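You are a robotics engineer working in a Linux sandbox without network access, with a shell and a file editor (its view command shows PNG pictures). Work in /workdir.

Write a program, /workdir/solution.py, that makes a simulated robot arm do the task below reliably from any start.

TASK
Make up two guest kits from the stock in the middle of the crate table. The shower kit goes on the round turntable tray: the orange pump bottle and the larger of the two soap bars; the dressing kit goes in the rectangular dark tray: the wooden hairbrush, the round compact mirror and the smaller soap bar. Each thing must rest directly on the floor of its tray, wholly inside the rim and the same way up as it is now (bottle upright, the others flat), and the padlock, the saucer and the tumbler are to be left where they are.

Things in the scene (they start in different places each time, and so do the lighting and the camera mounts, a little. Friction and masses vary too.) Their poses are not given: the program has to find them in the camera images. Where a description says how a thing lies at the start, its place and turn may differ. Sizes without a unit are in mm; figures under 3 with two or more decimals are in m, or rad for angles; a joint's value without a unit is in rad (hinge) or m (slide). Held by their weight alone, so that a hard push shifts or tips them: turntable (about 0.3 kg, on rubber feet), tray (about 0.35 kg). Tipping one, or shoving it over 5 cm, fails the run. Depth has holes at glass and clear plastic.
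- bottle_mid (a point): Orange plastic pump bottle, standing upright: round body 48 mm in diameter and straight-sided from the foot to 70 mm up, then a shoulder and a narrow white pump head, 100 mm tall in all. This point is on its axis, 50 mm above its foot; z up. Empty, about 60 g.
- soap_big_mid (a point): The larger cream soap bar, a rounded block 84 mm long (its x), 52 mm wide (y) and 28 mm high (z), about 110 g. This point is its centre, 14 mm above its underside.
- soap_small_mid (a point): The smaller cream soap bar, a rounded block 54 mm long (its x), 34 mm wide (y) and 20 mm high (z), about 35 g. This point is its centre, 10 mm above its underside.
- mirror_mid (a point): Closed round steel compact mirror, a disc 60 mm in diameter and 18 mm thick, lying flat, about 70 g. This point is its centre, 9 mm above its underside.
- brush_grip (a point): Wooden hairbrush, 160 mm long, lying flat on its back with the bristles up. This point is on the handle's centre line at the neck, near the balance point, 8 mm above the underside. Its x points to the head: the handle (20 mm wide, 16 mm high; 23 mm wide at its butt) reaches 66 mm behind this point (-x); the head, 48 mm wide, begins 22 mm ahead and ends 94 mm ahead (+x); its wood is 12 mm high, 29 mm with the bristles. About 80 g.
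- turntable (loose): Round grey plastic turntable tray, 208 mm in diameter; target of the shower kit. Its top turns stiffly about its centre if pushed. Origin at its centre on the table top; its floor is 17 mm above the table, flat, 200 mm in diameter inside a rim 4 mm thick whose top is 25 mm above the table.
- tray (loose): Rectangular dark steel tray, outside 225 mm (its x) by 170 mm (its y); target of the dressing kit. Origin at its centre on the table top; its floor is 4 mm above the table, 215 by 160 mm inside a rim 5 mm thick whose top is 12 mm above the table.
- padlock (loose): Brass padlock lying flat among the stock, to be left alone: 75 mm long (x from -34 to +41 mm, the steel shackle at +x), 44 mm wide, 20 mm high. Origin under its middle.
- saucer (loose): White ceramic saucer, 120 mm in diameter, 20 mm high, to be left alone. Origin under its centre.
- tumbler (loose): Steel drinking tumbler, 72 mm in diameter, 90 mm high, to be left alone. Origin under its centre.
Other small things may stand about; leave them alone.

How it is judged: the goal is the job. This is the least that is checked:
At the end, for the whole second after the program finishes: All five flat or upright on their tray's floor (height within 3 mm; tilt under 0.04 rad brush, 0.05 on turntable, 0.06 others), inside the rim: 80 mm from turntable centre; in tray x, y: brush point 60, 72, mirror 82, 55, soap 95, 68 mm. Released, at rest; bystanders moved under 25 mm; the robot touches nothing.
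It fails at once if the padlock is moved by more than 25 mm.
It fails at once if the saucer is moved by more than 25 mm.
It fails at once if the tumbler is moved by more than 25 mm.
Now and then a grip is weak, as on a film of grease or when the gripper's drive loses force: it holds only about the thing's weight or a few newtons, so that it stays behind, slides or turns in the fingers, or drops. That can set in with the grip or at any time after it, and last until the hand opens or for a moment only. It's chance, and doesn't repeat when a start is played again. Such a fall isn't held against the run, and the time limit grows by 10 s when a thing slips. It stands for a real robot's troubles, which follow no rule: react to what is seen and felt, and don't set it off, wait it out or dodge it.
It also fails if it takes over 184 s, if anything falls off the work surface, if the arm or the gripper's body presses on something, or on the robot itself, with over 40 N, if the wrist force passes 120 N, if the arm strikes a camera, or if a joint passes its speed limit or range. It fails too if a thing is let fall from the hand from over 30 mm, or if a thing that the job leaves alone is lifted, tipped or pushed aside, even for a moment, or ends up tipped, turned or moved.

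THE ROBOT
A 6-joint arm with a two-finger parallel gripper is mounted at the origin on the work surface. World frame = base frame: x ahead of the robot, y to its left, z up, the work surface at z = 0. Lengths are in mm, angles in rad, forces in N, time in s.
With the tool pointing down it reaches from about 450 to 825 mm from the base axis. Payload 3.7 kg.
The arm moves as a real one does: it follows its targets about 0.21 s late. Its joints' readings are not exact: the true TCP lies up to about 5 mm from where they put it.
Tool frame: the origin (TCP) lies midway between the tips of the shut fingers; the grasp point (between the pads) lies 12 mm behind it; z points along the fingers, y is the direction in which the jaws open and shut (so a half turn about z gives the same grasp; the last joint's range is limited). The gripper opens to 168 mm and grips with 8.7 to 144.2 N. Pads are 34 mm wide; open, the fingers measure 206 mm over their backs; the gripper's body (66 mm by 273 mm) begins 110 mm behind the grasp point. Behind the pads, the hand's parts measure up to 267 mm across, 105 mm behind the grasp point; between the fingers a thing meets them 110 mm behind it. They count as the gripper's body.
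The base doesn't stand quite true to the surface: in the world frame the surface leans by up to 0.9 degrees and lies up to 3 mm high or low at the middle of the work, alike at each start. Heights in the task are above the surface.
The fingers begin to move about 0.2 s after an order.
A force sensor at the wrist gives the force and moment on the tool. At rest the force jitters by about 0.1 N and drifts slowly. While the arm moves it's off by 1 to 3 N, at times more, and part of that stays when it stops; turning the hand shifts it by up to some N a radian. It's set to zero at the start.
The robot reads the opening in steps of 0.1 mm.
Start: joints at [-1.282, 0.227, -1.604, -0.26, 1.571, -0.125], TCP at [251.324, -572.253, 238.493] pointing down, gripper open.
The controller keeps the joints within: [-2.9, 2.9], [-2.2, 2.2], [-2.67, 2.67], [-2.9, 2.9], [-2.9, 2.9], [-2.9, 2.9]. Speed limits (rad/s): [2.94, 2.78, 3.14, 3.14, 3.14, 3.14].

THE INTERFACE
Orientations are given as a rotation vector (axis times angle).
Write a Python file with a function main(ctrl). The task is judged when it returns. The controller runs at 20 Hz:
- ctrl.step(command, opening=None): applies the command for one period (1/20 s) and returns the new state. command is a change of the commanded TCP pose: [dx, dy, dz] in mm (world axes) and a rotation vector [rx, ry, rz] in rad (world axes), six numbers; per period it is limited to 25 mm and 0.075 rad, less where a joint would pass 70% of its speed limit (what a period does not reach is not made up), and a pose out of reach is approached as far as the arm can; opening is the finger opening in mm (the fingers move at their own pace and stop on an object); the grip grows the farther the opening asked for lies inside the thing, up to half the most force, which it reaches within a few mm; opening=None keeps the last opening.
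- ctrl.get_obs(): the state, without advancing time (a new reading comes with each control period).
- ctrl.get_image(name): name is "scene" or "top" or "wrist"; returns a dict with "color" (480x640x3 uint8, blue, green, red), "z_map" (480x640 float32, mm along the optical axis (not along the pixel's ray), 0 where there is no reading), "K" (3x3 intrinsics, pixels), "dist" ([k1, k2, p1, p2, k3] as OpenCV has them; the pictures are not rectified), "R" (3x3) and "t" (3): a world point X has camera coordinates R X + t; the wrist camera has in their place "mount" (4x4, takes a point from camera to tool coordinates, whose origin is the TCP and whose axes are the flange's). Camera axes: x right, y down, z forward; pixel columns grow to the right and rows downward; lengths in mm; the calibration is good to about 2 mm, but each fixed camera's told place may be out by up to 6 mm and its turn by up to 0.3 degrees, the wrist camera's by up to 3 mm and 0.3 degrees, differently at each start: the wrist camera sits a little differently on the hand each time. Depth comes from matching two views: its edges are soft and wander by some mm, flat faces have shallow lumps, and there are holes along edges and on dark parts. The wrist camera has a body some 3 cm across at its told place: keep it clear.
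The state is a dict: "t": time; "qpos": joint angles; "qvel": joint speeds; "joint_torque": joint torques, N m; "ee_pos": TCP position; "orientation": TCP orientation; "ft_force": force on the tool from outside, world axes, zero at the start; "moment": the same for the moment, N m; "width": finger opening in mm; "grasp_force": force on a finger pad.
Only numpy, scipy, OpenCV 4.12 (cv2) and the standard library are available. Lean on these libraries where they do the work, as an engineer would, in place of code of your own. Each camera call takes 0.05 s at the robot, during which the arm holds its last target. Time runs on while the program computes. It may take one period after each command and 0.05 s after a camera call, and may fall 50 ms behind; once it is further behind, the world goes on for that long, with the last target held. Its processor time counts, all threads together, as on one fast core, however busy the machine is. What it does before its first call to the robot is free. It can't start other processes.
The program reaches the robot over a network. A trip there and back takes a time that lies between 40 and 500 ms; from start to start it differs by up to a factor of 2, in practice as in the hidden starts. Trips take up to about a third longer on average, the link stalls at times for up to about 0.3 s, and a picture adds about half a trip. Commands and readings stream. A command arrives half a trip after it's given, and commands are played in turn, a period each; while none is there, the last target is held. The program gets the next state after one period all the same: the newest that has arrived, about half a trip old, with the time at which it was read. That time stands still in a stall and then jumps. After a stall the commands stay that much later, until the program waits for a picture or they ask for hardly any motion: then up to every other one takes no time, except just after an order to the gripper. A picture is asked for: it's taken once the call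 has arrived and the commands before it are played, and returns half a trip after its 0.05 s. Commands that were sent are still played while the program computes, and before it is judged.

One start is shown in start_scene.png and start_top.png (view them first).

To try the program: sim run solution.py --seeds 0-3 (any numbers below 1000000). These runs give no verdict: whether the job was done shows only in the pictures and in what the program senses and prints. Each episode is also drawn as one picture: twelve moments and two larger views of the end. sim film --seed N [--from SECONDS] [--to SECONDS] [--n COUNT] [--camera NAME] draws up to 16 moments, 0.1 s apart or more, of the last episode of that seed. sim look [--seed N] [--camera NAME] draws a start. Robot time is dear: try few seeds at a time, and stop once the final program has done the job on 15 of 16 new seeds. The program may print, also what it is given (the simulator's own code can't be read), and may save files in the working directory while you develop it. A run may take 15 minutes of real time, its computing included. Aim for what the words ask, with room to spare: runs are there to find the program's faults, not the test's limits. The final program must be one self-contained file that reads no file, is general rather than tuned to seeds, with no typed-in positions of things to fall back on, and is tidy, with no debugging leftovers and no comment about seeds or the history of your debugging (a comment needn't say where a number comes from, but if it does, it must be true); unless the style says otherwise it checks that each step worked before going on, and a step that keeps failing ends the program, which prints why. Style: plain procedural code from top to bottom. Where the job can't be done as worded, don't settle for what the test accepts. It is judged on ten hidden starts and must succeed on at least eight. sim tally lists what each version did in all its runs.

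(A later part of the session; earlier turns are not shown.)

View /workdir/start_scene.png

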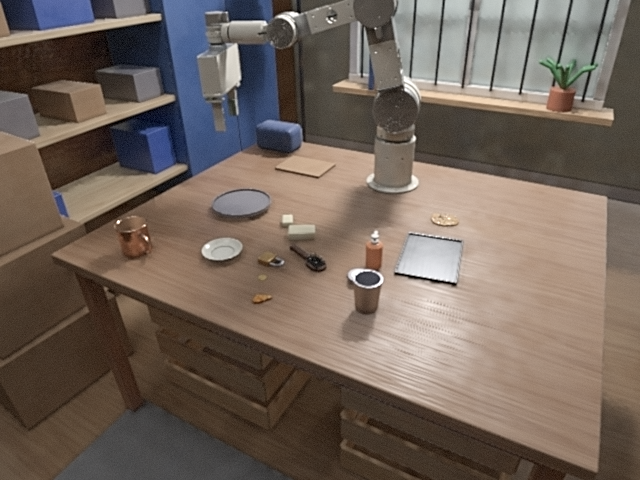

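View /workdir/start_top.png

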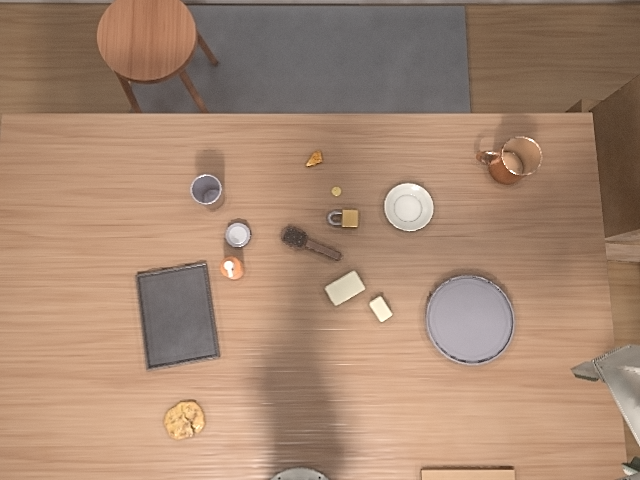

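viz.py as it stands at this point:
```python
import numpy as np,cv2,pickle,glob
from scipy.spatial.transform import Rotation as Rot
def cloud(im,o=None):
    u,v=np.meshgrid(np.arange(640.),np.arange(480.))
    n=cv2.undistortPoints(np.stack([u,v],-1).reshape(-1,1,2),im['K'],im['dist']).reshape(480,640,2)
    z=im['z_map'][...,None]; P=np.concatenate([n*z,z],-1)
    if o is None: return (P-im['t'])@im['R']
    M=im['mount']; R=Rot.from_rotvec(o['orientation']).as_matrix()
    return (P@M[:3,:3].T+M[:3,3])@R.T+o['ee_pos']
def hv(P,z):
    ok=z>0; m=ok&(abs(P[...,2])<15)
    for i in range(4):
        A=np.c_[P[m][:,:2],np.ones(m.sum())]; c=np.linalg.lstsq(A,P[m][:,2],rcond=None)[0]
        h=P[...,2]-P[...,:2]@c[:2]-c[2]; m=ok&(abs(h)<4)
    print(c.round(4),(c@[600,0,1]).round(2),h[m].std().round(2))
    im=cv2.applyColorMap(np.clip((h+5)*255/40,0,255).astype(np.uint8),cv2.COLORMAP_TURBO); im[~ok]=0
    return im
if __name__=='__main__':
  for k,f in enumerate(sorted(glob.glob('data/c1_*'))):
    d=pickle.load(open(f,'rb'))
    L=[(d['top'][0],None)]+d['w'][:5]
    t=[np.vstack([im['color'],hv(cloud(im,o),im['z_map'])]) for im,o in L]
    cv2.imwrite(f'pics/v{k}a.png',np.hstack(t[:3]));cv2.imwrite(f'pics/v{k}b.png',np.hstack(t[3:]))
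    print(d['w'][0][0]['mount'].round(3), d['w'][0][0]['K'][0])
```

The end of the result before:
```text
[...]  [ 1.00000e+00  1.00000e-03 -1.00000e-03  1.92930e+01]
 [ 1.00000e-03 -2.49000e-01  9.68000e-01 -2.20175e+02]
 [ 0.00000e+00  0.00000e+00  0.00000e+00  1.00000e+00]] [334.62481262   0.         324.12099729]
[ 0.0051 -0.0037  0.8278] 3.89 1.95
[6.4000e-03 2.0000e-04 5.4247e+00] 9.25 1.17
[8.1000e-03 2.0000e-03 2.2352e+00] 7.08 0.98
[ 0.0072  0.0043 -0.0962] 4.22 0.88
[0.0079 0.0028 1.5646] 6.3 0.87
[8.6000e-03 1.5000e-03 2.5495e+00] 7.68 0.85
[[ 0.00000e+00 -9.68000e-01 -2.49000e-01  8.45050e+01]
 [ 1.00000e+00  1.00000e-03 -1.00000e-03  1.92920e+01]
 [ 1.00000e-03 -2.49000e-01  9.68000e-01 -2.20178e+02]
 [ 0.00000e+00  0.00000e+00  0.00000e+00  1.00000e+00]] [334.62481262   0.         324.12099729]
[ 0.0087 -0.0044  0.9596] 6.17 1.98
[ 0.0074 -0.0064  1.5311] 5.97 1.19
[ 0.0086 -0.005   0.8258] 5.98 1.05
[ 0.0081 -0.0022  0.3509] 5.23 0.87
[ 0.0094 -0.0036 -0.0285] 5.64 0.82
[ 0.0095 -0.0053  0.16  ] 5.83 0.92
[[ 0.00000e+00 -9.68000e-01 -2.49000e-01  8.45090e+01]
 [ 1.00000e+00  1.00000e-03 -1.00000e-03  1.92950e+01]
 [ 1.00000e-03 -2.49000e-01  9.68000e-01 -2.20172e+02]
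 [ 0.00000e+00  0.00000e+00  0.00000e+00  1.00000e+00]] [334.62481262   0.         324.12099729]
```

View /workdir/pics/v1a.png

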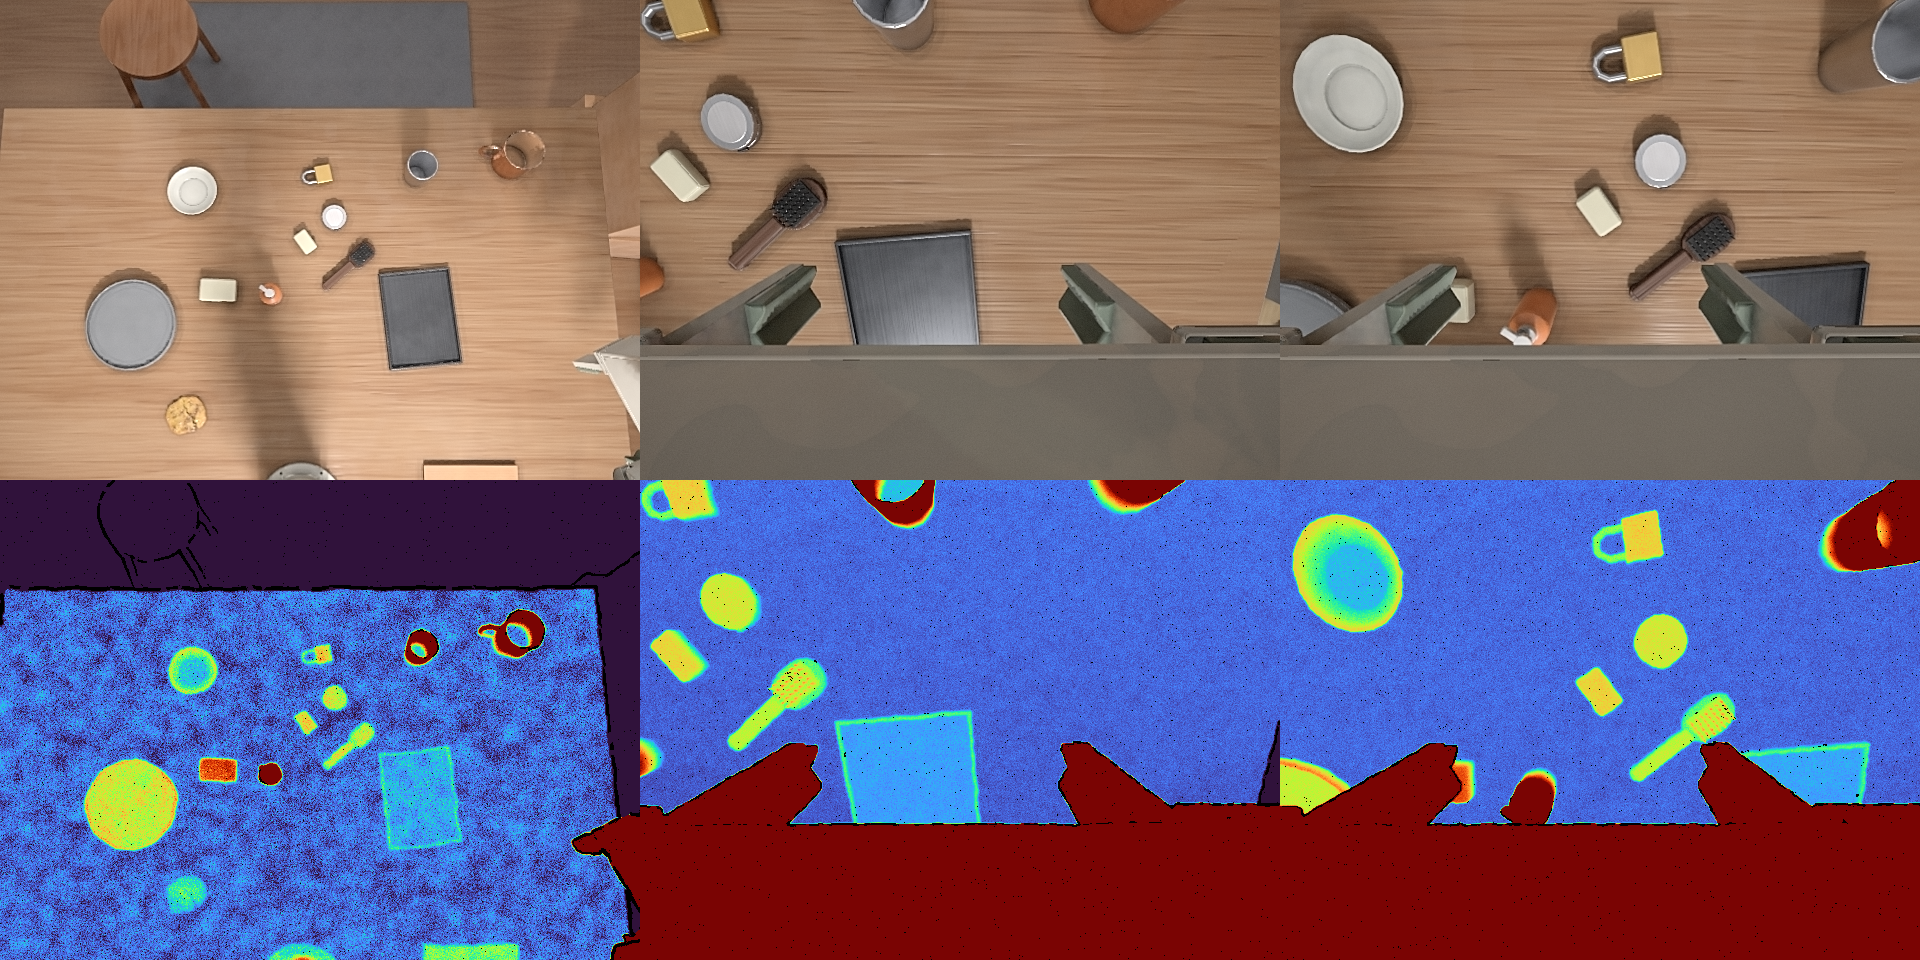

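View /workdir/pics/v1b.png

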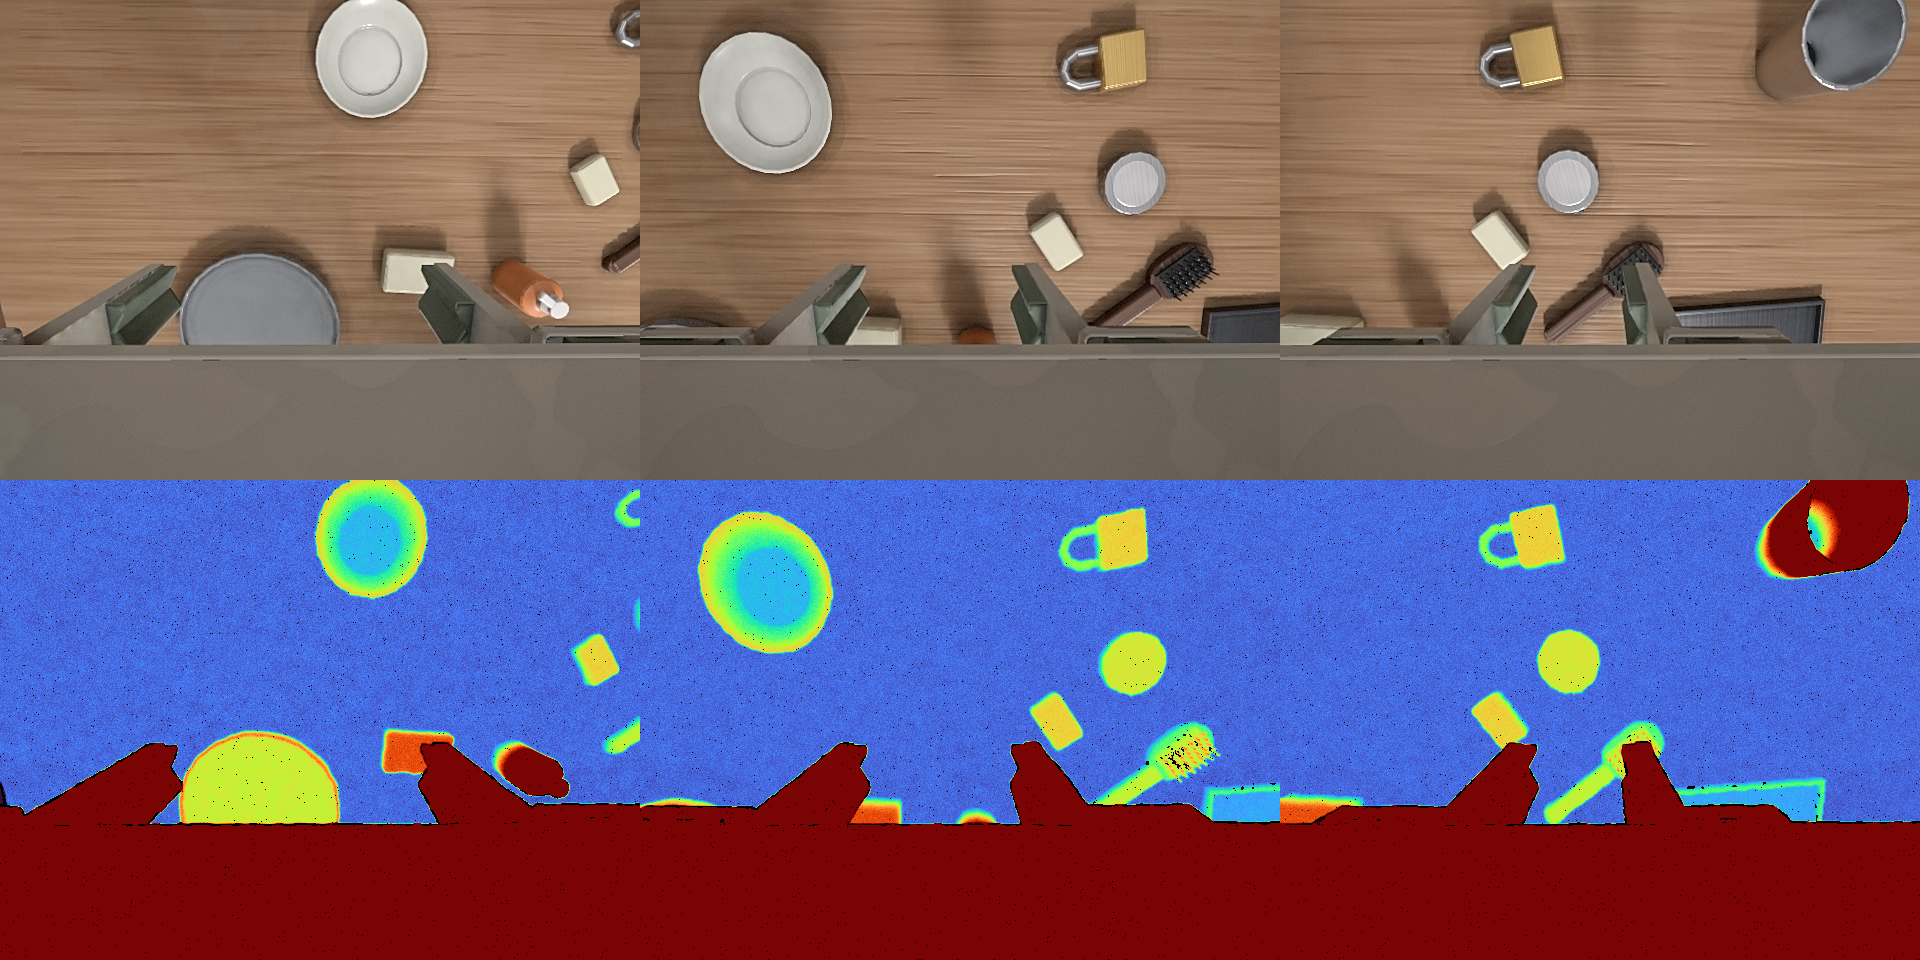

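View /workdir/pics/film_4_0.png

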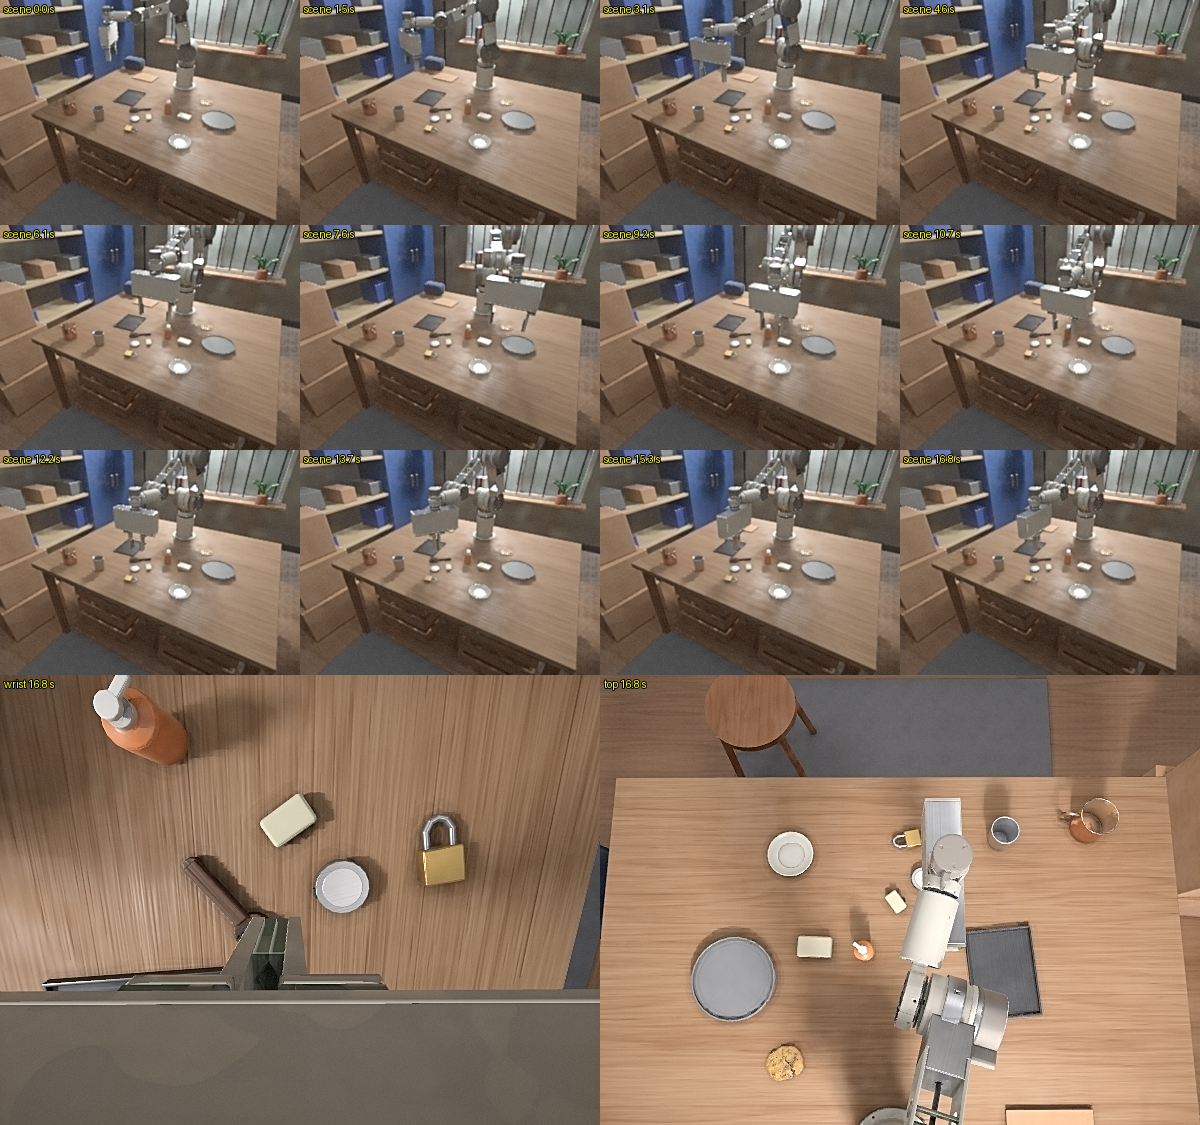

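```bash
cd /workdir; cat > fing.py <<'E'
from viz import *
rows=[]
for k,f in enumerate(sorted(glob.glob('data/c1_*'))):
    d=pickle.load(open(f,'rb')); row=[]
    for j in (0,4,5):
        im,o=d['w'][j]
        P=cloud(im,dict(orientation=np.zeros(3),ee_pos=np.zeros(3)))[im['z_map']>0]
        P=P[(P[:,2]<30)&(P[:,2]>-125)&(abs(P[:,0])<40)]
        c=np.full((640,1000,3),255,np.uint8)
        for g in range(-120,130,10):
            cv2.line(c,(500+4*g,0),(500+4*g,640),(200,200,200) if g else (0,0,0)); cv2.line(c,(0,520+4*g),(1000,520+4*g),(200,200,200) if g else (0,0,0))
        col=cv2.applyColorMap(np.clip((P[:,0]+30)*255/60,0,255).astype(np.uint8)[:,None],cv2.COLORMAP_JET)[:,0]
        c[np.clip(520+4*P[:,2],0,639).astype(int),np.clip(500+4*P[:,1],0,999).astype(int)]=col
        if j==4:
            c2=np.full((640,400,3),255,np.uint8)
            for g in range(-120,130,10):
                cv2.line(c2,(200+4*g,0),(200+4*g,640),(200,200,200) if g else (0,0,0)); cv2.line(c2,(0,520+4*g),(1000,520+4*g),(200,200,200) if g else (0,0,0))
            c2[np.clip(520+4*P[:,2],0,639).astype(int),np.clip(200+4*P[:,0],0,399).astype(int)]=0
            row+= [c,c2]
        if j==5: row.append(c[:,250:750])
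    rows.append(np.hstack(row))
cv2.imwrite('pics/f.png',np.vstack(rows))
im=d['w'][4][0]['color']; cv2.imwrite('pics/f2.png',cv2.resize(im[240:360,160:420],None,fx=5,fy=5,interpolation=cv2.INTER_CUBIC))
E
python3 fing.py
```

View /workdir/pics/f.png

View /workdir/pics/f2.png

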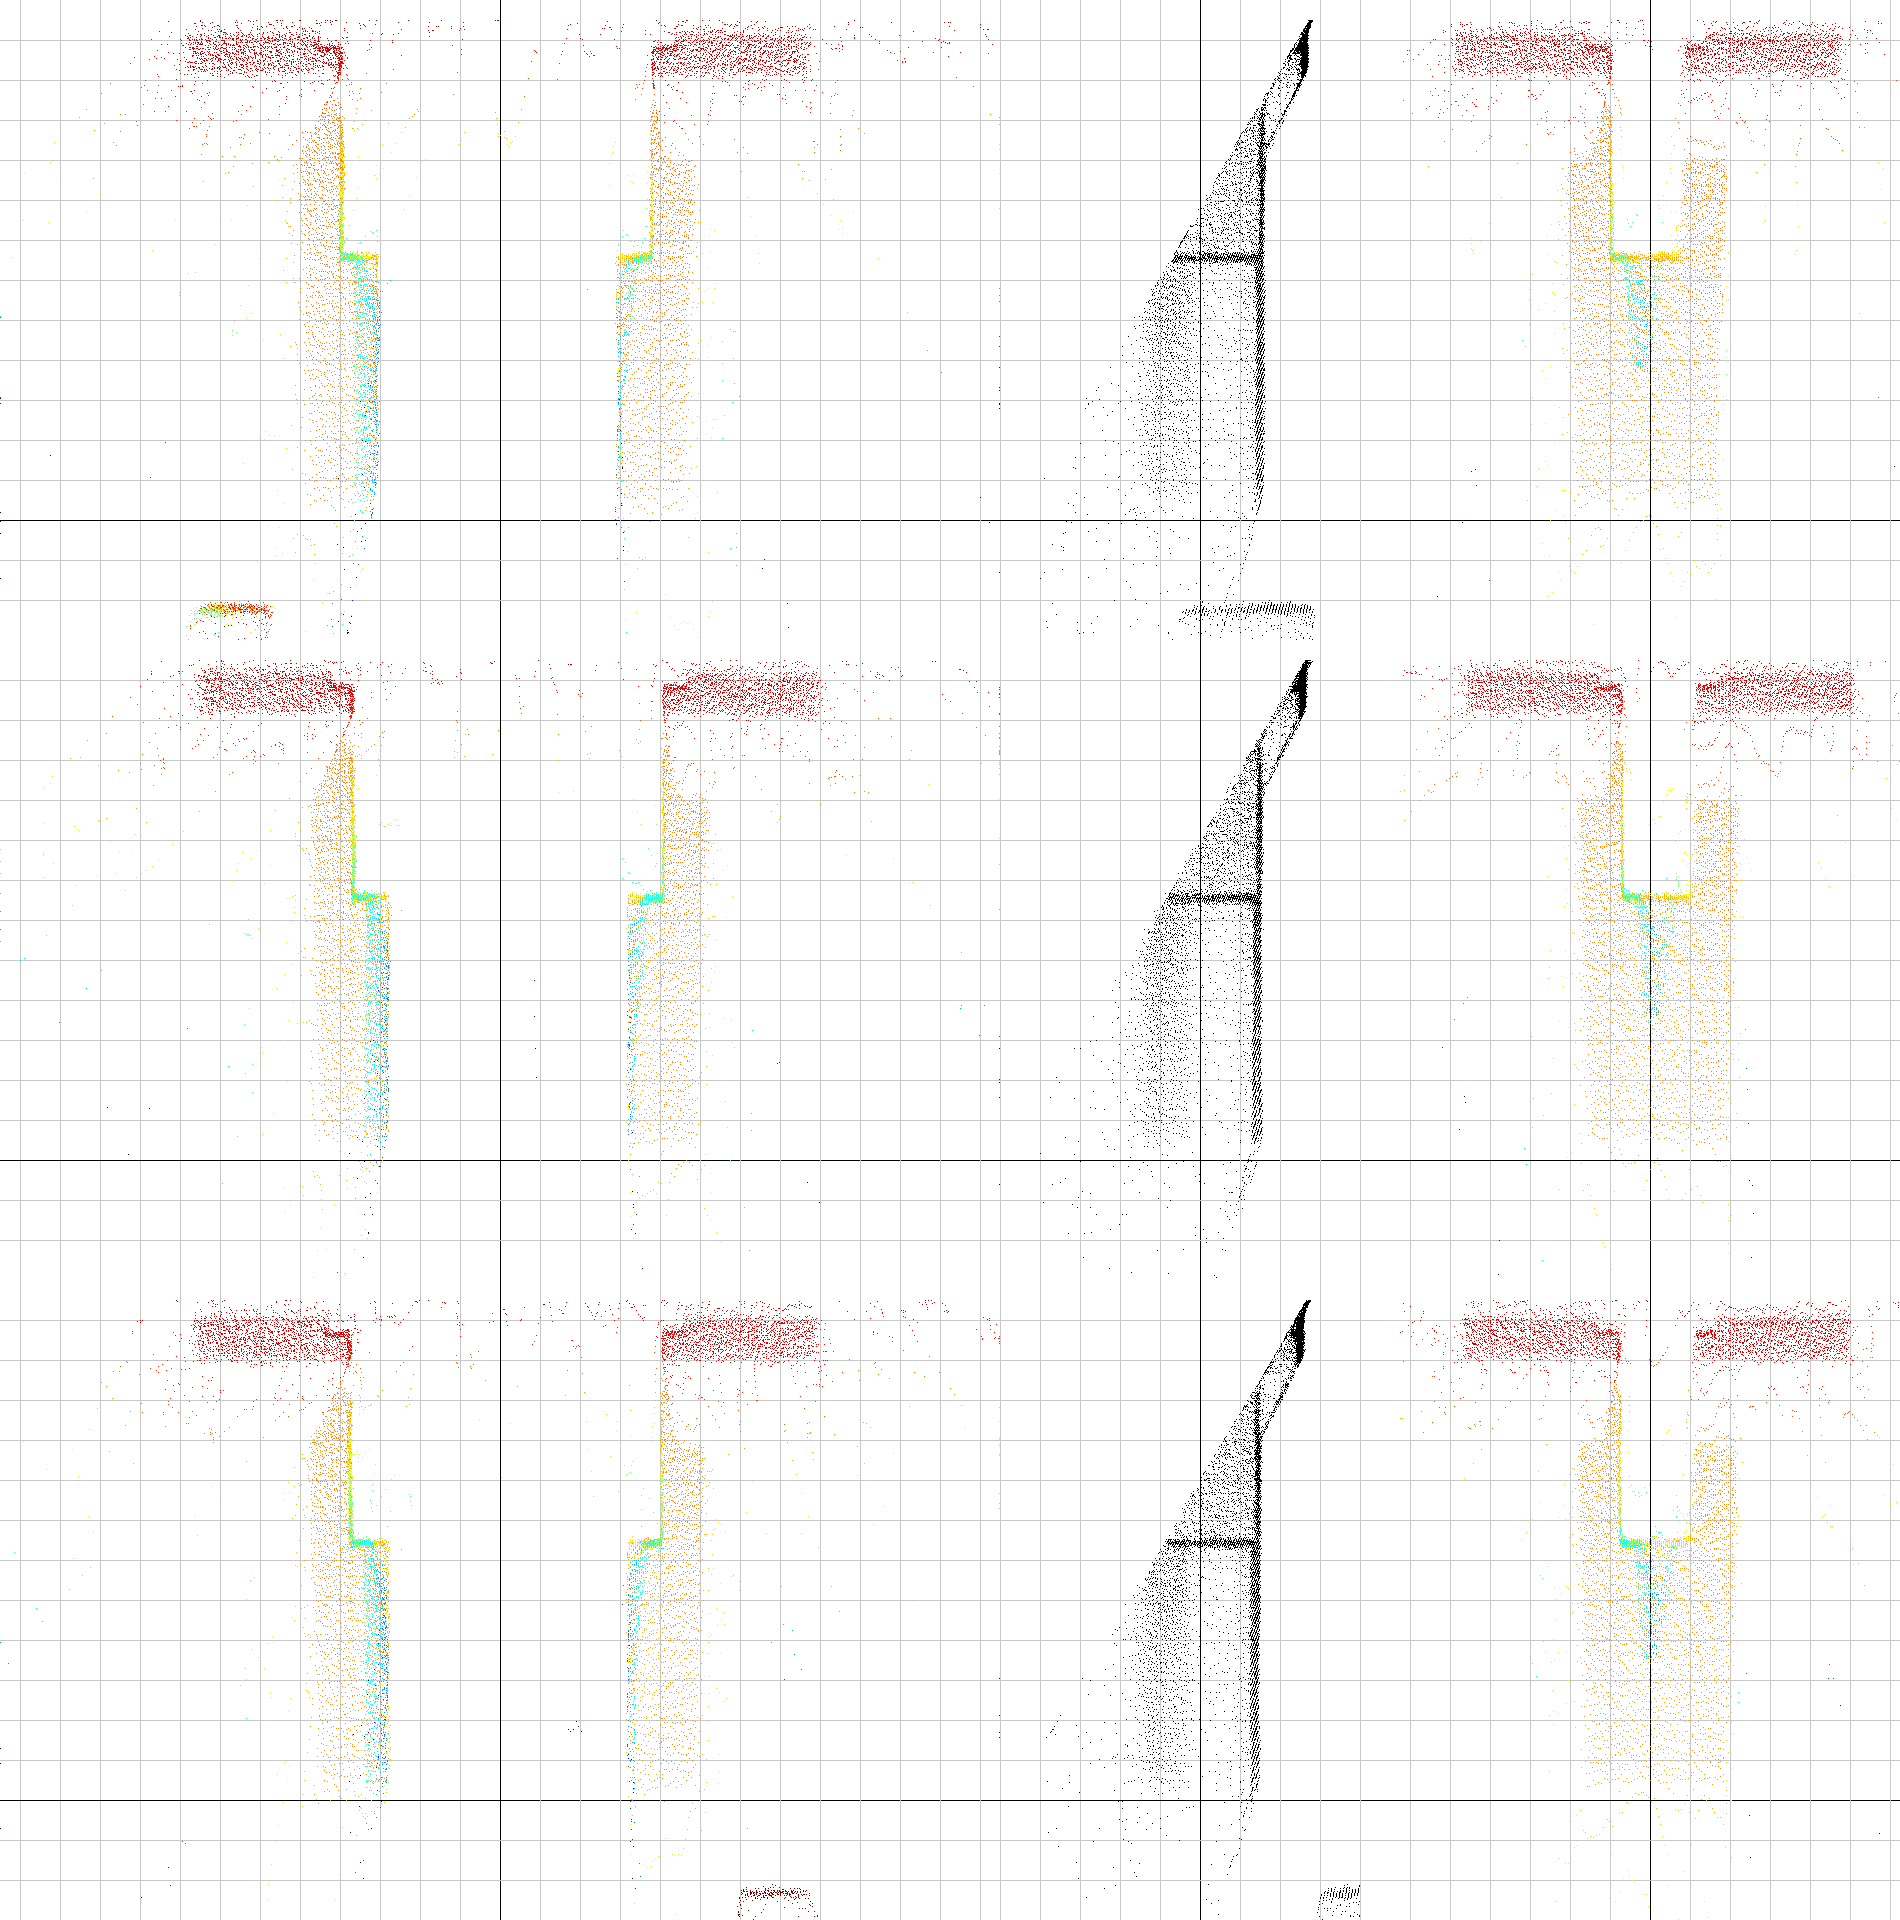

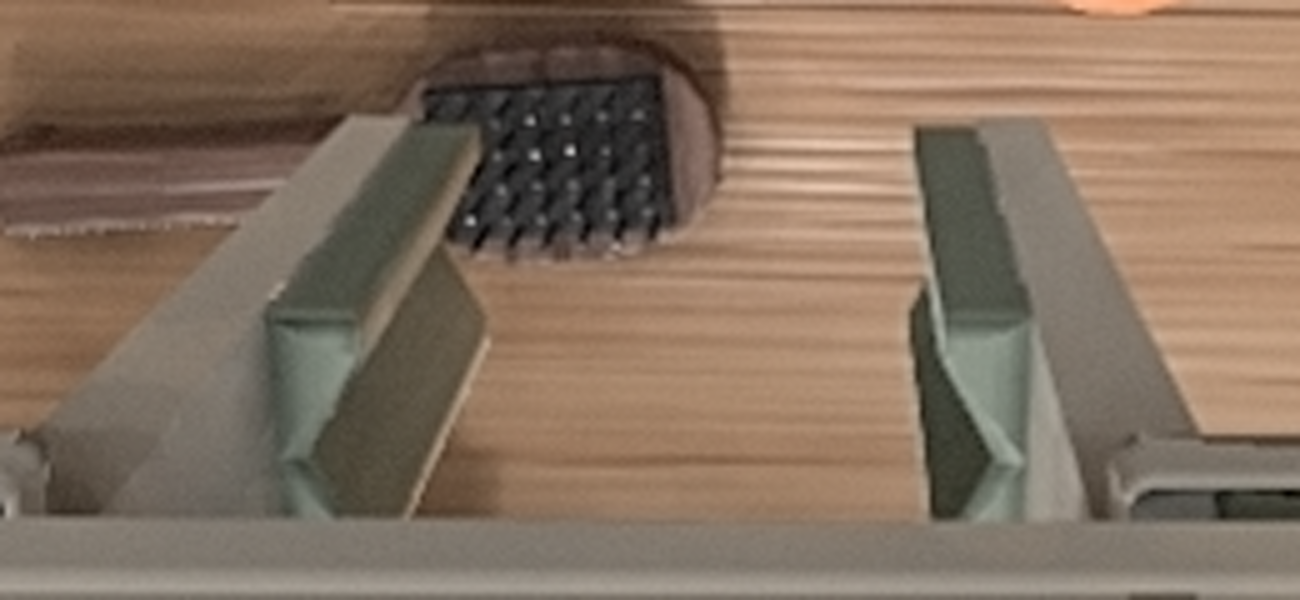

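```bash
cd /workdir; cat > cap2.py <<'E'
import numpy as np, pickle, cv2
from scipy.spatial.transform import Rotation as Rot
def cloud(im,o=None):
    u,v=np.meshgrid(np.arange(640.),np.arange(480.))
    n=cv2.undistortPoints(np.stack([u,v],-1).reshape(-1,1,2),im['K'],im['dist']).reshape(480,640,2)
    z=im['z_map'][...,None]; P=np.concatenate([n*z,z],-1)
    M=im['mount']; R=Rot.from_rotvec(o['orientation']).as_matrix()
    return (P@M[:3,:3].T+M[:3,3])@R.T+o['ee_pos']
def main(ctrl):
    o=ctrl.get_obs()
    st=dict(p=np.array([251.324,-572.253,238.493]),R=Rot.from_rotvec(o['orientation']))
    d={}
    d['top']=[ctrl.get_image('top') for _ in range(3)]; d['scene']=ctrl.get_image('scene'); d['w']=[(ctrl.get_image('wrist'),ctrl.get_obs())]
    def go(x,y,z,yaw,op):
        p,R=st['p'],st['R']
        R1=Rot.from_euler('z',yaw)*Rot.from_euler('x',np.pi); p1=np.array([x,y,z],float)
        rv=(R1*R.inv()).as_rotvec(); n=int(max(np.linalg.norm(p1-p)/12,np.linalg.norm(rv)/0.04,14))
        s=np.linspace(0,1,n+1); s=3*s**2-2*s**3
        for ds in np.diff(s): o=ctrl.step(np.r_[(p1-p)*ds,rv*ds],op)
        st.update(p=p1,R=R1)
        for i in range(14): o=ctrl.step(np.zeros(6))
        return o
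    x,y=330,-560
    x,y=520,-540
    go(x,y,130,-0.8,70)
    im=ctrl.get_image('wrist'); o=ctrl.get_obs(); d['w'].append((im,o))
    P=cloud(im,o); m=(im['z_map']>0)&(abs(P[...,2])<15)&(np.linalg.norm(P[...,:2]-[x,y],axis=-1)<150)
    near=(im['z_map']>0)&(np.linalg.norm(P[...,:2]-[x,y],axis=-1)<62)&(P[...,2]<110)
    for i in range(4):
        c=np.linalg.lstsq(np.c_[P[m][:,:2],np.ones(m.sum())],P[m][:,2],rcond=None)[0]
        h=P[...,2]-P[...,:2]@c[:2]-c[2]; m&=(abs(h)<3)
    z0=c@[x,y,1]
    T=cloud(im,dict(orientation=np.zeros(3),ee_pos=np.zeros(3)))[im['z_map']>0]
    s=T[(abs(T[:,0]-5)<6)&(abs(abs(T[:,1])-41)<4)&(abs(T[:,2]+65)<7)]
    print('z0',z0,'step',np.median(s[:,2]),len(s),'near',np.percentile(h[near],98))
    if np.percentile(h[near],98)<5:
        o=go(x,y,z0+5,-0.8,70); f0=o['ft_force'][2]; z=z0+5; L=[]
        for i in range(60):
            o=ctrl.step([0,0,-0.25,0,0,0]); z-=.25; L.append((z-z0,o['ee_pos'][2]-z0,o['ft_force'][2]-f0))
            if L[-1][2]>4: break
        for i in range(14):
            o=ctrl.step(np.zeros(6)); L.append((z-z0,o['ee_pos'][2]-z0,o['ft_force'][2]-f0))
        print(np.round(L[-20:],2).tolist())
        for i in range(10): ctrl.step([0,0,1,0,0,0])
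    pickle.dump(d,open('data/c2_%d.pkl'%(abs(int(d['scene']['t'][0]*1000))),'wb'))
E
sim run cap2.py --seeds 3-8
```

```text
seed 3: ran (8.8 s, 0.13 s of it while the program computed)
  peaks (forces smoothed over 0.04 s; joint_speed as a share of its limit): {'wrist_N': 35.33, 'joint_speed': 0.21}
  printed:
    z0 11.539377495767338 step -66.69783077176606 608 near 1.7201983409056363
    [[-2.75, -1.37, -0.02], [-3.0, -1.62, 0.05], [-3.25, -1.84, -0.04], [-3.5, -2.12, -0.22], [-3.75, -2.37, 0.01], [-4.0, -2.52, 4.56], [-4.0, -2.59, 11.7], [-4.0, -2.6, 14.06], [-4.0, -2.63, 18.04], [-4.0, -2.65, 21.82], [-4.0, -2.66, 23.43], [-4.0, -2.66, 24.32], [-4.0, -2.66, 25.11], [-4.0, -2.67, 25.42], [-4.0, -2.67, 25.5], [-4.0, -2.67, 25.56], [-4.0, -2.67, 25.58], [-4.0, -2.67, 25.66], [-4.0, -2.67, 25.74], [-4.0, -2.67, 25.64]]
seed 4: ran (8.02 s, 0.2 s of it while the program computed)
  peaks (forces smoothed over 0.04 s; joint_speed as a share of its limit): {'wrist_N': 41.02, 'joint_speed': 0.21}
  printed:
    z0 6.797718493065996 step -62.86138268700731 662 near 1.6914633701602682
    [[1.75, 3.18, 0.06], [1.5, 2.93, -0.03], [1.25, 2.7, 0.32], [1.0, 2.45, 0.26], [0.75, 2.23, 3.01], [0.5, 2.17, 10.63], [0.5, 2.14, 13.23], [0.5, 2.12, 16.64], [0.5, 2.1, 21.84], [0.5, 2.08, 25.71], [0.5, 2.07, 27.55], [0.5, 2.06, 28.88], [0.5, 2.06, 29.37], [0.5, 2.06, 29.62], [0.5, 2.05, 29.65], [0.5, 2.06, 29.78], [0.5, 2.05, 29.85], [0.5, 2.06, 29.85], [0.5, 2.05, 29.84], [0.5, 2.05, 29.91]]
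seed 5: ran (8.37 s, 0.16 s of it while the program computed)
  peaks (forces smoothed over 0.04 s; joint_speed as a share of its limit): {'wrist_N': 42.98, 'joint_speed': 0.21}
  printed:
    z0 8.963884822950712 step -64.1486768504561 529 near 1.6299186923379139
    [[-0.5, 1.04, -0.2], [-0.75, 0.79, -0.29], [-1.0, 0.54, -0.51], [-1.25, 0.29, -0.4], [-1.5, 0.09, 0.68], [-1.75, 0.0, 10.2], [-1.75, -0.02, 12.91], [-1.75, -0.04, 16.48], [-1.75, -0.07, 21.37], [-1.75, -0.09, 25.0], [-1.75, -0.11, 28.08], [-1.75, -0.11, 29.66], [-1.75, -0.12, 30.21], [-1.75, -0.11, 30.53], [-1.75, -0.12, 30.54], [-1.75, -0.12, 30.71], [-1.75, -0.12, 30.72], [-1.75, -0.12, 30.79], [-1.75, -0.12, 30.81], [-1.75, -0.12, 30.76]]
seed 6: ran (4.23 s, 0.18 s of it while the program computed)
  peaks (forces smoothed over 0.04 s; joint_speed as a share of its limit): {'wrist_N': 2.42, 'joint_speed': 0.21}
  printed:
    z0 12.36198812219222 step -67.52969743461375 498 near 10.991171805892973
seed 7: ran (8.82 s, 0.17 s of it while the program computed)
  peaks (forces smoothed over 0.04 s; joint_speed as a share of its limit): {'wrist_N': 38.46, 'joint_speed': 0.21}
  printed:
    z0 10.404967945256224 step -65.78807282250926 621 near 1.6719647265935809
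    [[-1.75, -0.2, 0.18], [-2.0, -0.46, 0.35], [-2.25, -0.71, 0.08], [-2.5, -1.0, 0.2], [-2.75, -1.21, 0.27], [-3.0, -1.39, 4.99], [-3.0, -1.45, 12.15], [-3.0, -1.46, 13.89], [-3.0, -1.49, 18.66], [-3.0, -1.52, 22.46], [-3.0, -1.53, 25.2], [-3.0, -1.54, 26.43], [-3.0, -1.54, 27.5], [-3.0, -1.54, 27.92], [-3.0, -1.54, 27.85], [-3.0, -1.54, 27.99], [-3.0, -1.55, 28.09], [-3.0, -1.54, 28.1], [-3.0, -1.54, 28.14], [-3.0, -1.54, 28.11]]
seed 8: ran (8.41 s, 0.21 s of it while the program computed)
  peaks (forces smoothed over 0.04 s; joint_speed as a share of its limit): {'wrist_N': 37.75, 'joint_speed': 0.21}
  printed:
    z0 9.183661384246019 step -65.32326995679419 694 near 1.6622354959582135
    [[-0.5, 0.88, -0.06], [-0.75, 0.62, 0.15], [-1.0, 0.37, -0.06], [-1.25, 0.13, -0.12], [-1.5, -0.08, 0.01], [-1.75, -0.22, 9.58], [-1.75, -0.23, 12.52], [-1.75, -0.26, 15.62], [-1.75, -0.28, 20.2], [-1.75, -0.3, 23.72], [-1.75, -0.31, 25.27], [-1.75, -0.32, 26.27], [-1.75, -0.32, 26.83], [-1.75, -0.32, 27.05], [-1.75, -0.32, 27.05], [-1.75, -0.32, 27.23], [-1.75, -0.32, 27.35], [-1.75, -0.32, 27.37], [-1.75, -0.32, 27.29], [-1.75, -0.32, 27.32]]
seed 3 drawn, picture: /workdir/pics/film_10_3.png
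seed 4 drawn, picture: /workdir/pics/film_10_4.png
seed 5 drawn, picture: /workdir/pics/film_10_5.png
seed 6 drawn, picture: /workdir/pics/film_10_6.png
seed 7 drawn, picture: /workdir/pics/film_10_7.png
seed 8 drawn, picture: /workdir/pics/film_10_8.png
6 run
```

```bash
cd /workdir; cat > feat.py <<'E'
from viz import *
T=[]
for k,f in enumerate(sorted(glob.glob('data/c[12]_*'))):
    d=pickle.load(open(f,'rb')); im=dict(d['top'][0]); im['z_map']=cv2.medianBlur(im['z_map'],5)
    P=cloud(im); ok=(im['z_map']>0)&(P[...,0]>300)&(P[...,0]<900)&(abs(P[...,1])<560)
    m=ok&(abs(P[...,2])<20)
    for i in range(4):
        c=np.linalg.lstsq(np.c_[P[m][:,:2],np.ones(m.sum())],P[m][:,2],rcond=None)[0]
        h=P[...,2]-P[...,:2]@c[:2]-c[2]; m=ok&(abs(h)<4)
    L=np.log(cv2.blur(im['color'],(3,3)).astype(np.float32)+8); a=L[...,2]-L[...,1]; b=L[...,1]-L[...,0]; l=L.mean(-1)
    a0,b0,l0=[np.median(x[m]) for x in (a,b,l)]
    print(f,h[m].std().round(2),np.round([a0,b0,l0],2))
    n,lab=cv2.connectedComponents(cv2.morphologyEx((ok&(h>8)).astype(np.uint8),cv2.MORPH_OPEN,np.ones((3,3))))
    for i in range(1,n):
        s=lab==i
        if s.sum()<60: continue
        top=np.percentile(h[s],90); s&=h>min(.6*top,60 if top>60 else 10)
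        (x,y),wh,_=cv2.minAreaRect(P[s][:,:2].astype(np.float32))
        if k in(0,3,4,6,8): print('   ',np.round([x,y,max(wh),min(wh),top]),np.round([np.median(a[s])-a0,np.median(b[s])-b0,np.median(l[s])-l0],2))
    T.append(np.clip(np.dstack([128+(b-b0)*400,128+(b-b0)*400,128+(a-a0)*400]),0,255).astype(np.uint8)[100:440])
cv2.imwrite('pics/m.png',np.vstack([np.hstack(T[i:i+3]) for i in (0,3,6)]))
E
python3 feat.py
```

View /workdir/pics/m.png

```text
data/c1_275602.pkl 1.42 [0.22 0.23 5.04]
    [ 804. -510.  118.  102.   79.] [ 0.05  0.04 -0.27]
    [737. 245. 122. 118.  15.] [-0.19 -0.19  0.41]
    [ 715. -258.   77.   76.   76.] [-0.18 -0.2  -0.19]
    [693.   6.  56.  35.  19.] [-0.18 -0.11  0.4 ]
    [616. -24.  45.  44.  93.] [ 0.08 -0.01  0.1 ]
    [ 564. -165.  148.   47.   18.] [-0.04 -0.12 -0.6 ]
    [522.  53.  47.  40.  19.] [0.   0.14 0.08]
    [492. 182.  89.  56.  28.] [-0.18 -0.11  0.44]
    [ 401. -371.  211.  203.   19.] [-0.22 -0.24  0.01]
    [439. -36.  57.  56.  19.] [-0.22 -0.21  0.31]
    [ 348. -513.   73.   68.  446.] [-0.18 -0.16  0.31]
data/c1_293581.pkl 1.32 [0.23 0.23 5.05]
data/c1_314069.pkl 1.37 [0.24 0.22 5.08]
data/c2_269526.pkl 1.4 [0.22 0.21 5.08]
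    [ 805. -513.  107.   96.   77.] [ 0.06  0.07 -0.28]
    [784. 262.  85.  73.  77.] [-0.14 -0.22 -0.23]
    [ 771. -268.  116.  114.   16.] [-0.19 -0.18  0.32]
    [591. 380. 216. 207.  19.] [-0.2  -0.23  0.02]
    [668. 105.  48.  47.  21.] [-0.02  0.17  0.02]
    [ 614. -123.  144.   42.   17.] [-0.03 -0.1  -0.6 ]
    [625.  26.  46.  43.  94.] [ 0.14  0.   -0.07]
    [526. 110.  53.  38.  19.] [-0.17 -0.09  0.37]
    [458. -24.  57.  55.  20.] [-0.17 -0.22  0.13]
    [449. 207.  91.  55.  29.] [-0.18 -0.09  0.43]
    [ 337. -523.   82.   59.  442.] [-0.12 -0.1  -0.18]
data/c2_286362.pkl 1.32 [0.23 0.2  5.  ]
    [ 807. -519.  117.   96.   78.] [ 0.03  0.05 -0.11]
    [ 785. -242.   82.   73.   76.] [-0.13 -0.2  -0.06]
    [700. 266. 118. 118.  16.] [-0.18 -0.18  0.32]
    [ 684. -164.   57.   55.   17.] [-0.2  -0.2   0.47]
    [640. -17. 150.  42.  18.] [-0.03 -0.08 -0.34]
    [608. 155.  46.  44.  94.] [0.08 0.02 0.07]
    [480. 283. 210. 210.  19.] [-0.23 -0.22  0.13]
    [ 500. -108.   53.   37.   21.] [-0.2  -0.09  0.51]
    [ 409. -174.   87.   56.   28.] [-0.23 -0.09  0.53]
    [403.  37.  47.  42.  19.] [-0.04  0.15  0.11]
    [ 348. -531.   78.   75.  449.] [-0.15 -0.11 -0.05]
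data/c2_299436.pkl 1.37 [0.23 0.24 5.04]
data/c2_305936.pkl 1.39 [0.25 0.19 5.08]
    [ 804. -511.  119.  103.   79.] [ 0.03  0.06 -0.33]
    [772. 249.  77.  73.  75.] [-0.19 -0.16 -0.28]
    [ 770. -239.  120.  117.   15.] [-0.23 -0.15  0.31]
    [681.   1. 150.  43.  18.] [ 0.01 -0.06 -0.65]
    [ 647. -186.   89.   59.   29.] [-0.21 -0.09  0.41]
    [534. 200.  53.  36.  21.] [-0.2  -0.09  0.36]
    [ 511. -169.   45.   42.   94.] [ 0.   -0.    0.17]
    [ 412. -300.  208.  206.   19.] [-0.25 -0.2   0.11]
    [475. 111.  60.  57.  18.] [-0.23 -0.2   0.03]
    [435. -92.  72.  45.  19.] [-0.07  0.17  0.12]
    [ 341. -527.   82.   67.  415.] [-0.19 -0.13  0.16]
data/c2_312115.pkl 1.33 [0.22 0.21 5.06]
data/c2_321949.pkl 1.41 [0.23 0.19 5.09]
    [ 806. -520.  112.  100.   77.] [ 0.03  0.08 -0.31]
    [772. 276.  81.  72.  77.] [-0.15 -0.22 -0.29]
    [ 745. -250.  117.  117.   17.] [-0.22 -0.17  0.37]
    [696. 186. 149.  45.  17.] [-0.03 -0.06 -0.61]
    [678. -66.  47.  45.  21.] [-0.05  0.2   0.02]
    [631.  16.  53.  32.  21.] [-0.2  -0.08  0.41]
    [ 570. -138.   47.   44.   91.] [ 0.05 -0.01  0.14]
    [504. 121.  57.  54.  18.] [-0.22 -0.19  0.25]
    [499. -33.  84.  57.  29.] [-0.2  -0.08  0.41]
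    [ 400. -317.  214.  198.   18.] [-0.23 -0.19 -0.07]
    [ 344. -521.   71.   65.  442.] [-0.17 -0.09 -0.22]
```

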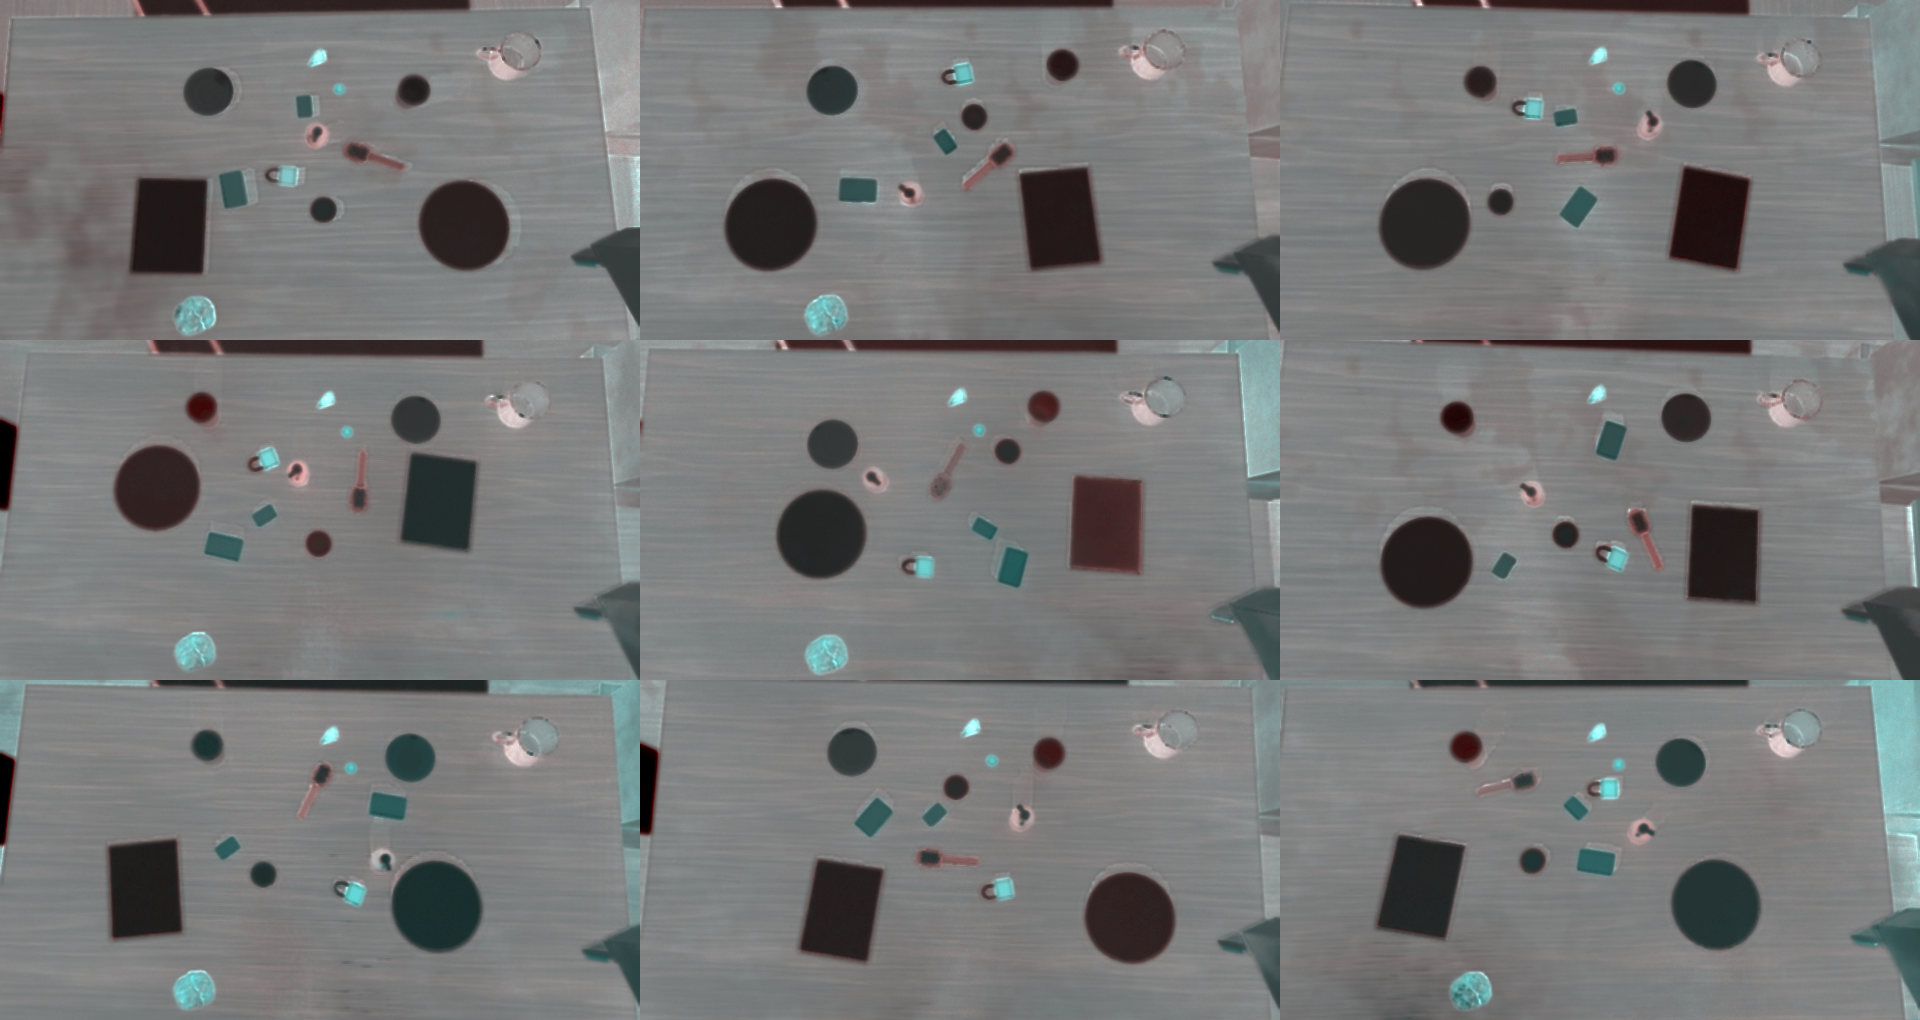

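```bash
cd /workdir; cat > fing2.py <<'E'
from viz import *
def cal(im,w):
    T=cloud(im,dict(orientation=np.zeros(3),ee_pos=np.zeros(3)))[im['z_map']>0]
    T=T[(T[:,2]<0)&(T[:,2]>-100)]
    out=[]
    for s in (-1,1):
        x,y,z=T[:,0],s*T[:,1]-w/2,T[:,2]
        band=(z>-55)&(z<-15)
        fx=np.median(x[band&(abs(y-10)<5)&(abs(x-17)<8)])
        fy=np.median(y[(z<-72)&(z>-90)&(x>fx-10)&(x<fx-2)&(abs(y-10)<7)]) if 1 else 0
        fr=y[band&(abs(x-fx)<1.5)&(abs(y-10)<20)]
        fz=np.median(z[(abs(x-fx+10)<6)&(abs(y-6)<4)&(abs(z+65)<7)])
        out.append((fx,s*(fy-9.5),s*(np.mean(np.percentile(fr,[10,90]))-9.5),fz))
    return np.round(np.r_[np.mean(out,0),np.diff(out,axis=0)[0]],2)
for f in sorted(glob.glob('data/c[12]_*')):
    d=pickle.load(open(f,'rb'))
    for im,o in (d['w'][0],d['w'][1 if 'c2' in f else 4]): print(f,round(o['width']),cal(im,o['width']))
E
python3 fing2.py
```

```text
data/c1_275602.pkl 168 [ 15.08  -1.    -0.89 -65.73   0.64  -1.98  -3.44   0.07]
data/c1_275602.pkl 60 [ 15.2   -0.81  -0.54 -65.7    0.65  -1.5   -1.19   0.22]
data/c1_293581.pkl 168 [ 14.46   1.82   1.94 -65.68   0.14  -1.52  -2.48   1.44]
data/c1_293581.pkl 60 [ 14.42   2.04   1.98 -65.59  -0.56  -1.45  -1.46   0.74]
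data/c1_314069.pkl 168 [ 14.01   1.39   1.33 -64.61  -0.62  -1.49  -2.74   0.52]
data/c1_314069.pkl 60 [ 13.88   1.45   1.97 -64.32  -0.82  -1.09  -1.43   0.42]
data/c2_269526.pkl 168 [ 16.78   0.9    1.26 -63.12   0.71  -1.85  -2.79   0.73]
data/c2_269526.pkl 70 [ 16.75   0.86   1.27 -62.84   0.11  -1.68  -1.63   0.65]
data/c2_286362.pkl 168 [ 16.15   1.9    2.   -67.44   0.22  -2.19  -3.56   0.76]
data/c2_286362.pkl 70 [ 16.03   2.18   2.4  -67.47  -0.39  -1.29  -2.28   0.5 ]
data/c2_299436.pkl 168 [ 15.32  -0.12   0.08 -65.36  -0.32  -1.52  -2.98  -0.35]
data/c2_299436.pkl 70 [ 15.24   0.17   0.52 -65.29  -0.37  -1.08  -1.4    0.26]
data/c2_305936.pkl 168 [ 15.97   0.12   0.26 -66.04   0.76  -2.1   -3.48   0.1 ]
data/c2_305936.pkl 70 [ 16.14   0.26   0.58 -65.8    0.12  -1.35  -1.64   0.18]
data/c2_312115.pkl 168 [ 16.63   0.88   1.3  -66.88   0.36  -2.23  -3.41   0.76]
data/c2_312115.pkl 70 [ 16.55   1.14   1.43 -66.69   0.15  -1.55  -1.83   0.57]
data/c2_321949.pkl 168 [ 18.71   1.74   1.88 -64.53  -0.49  -2.46  -3.7    0.49]
data/c2_321949.pkl 70 [ 18.63   1.85   2.17 -64.33  -0.46  -1.64  -1.83   0.76]
```

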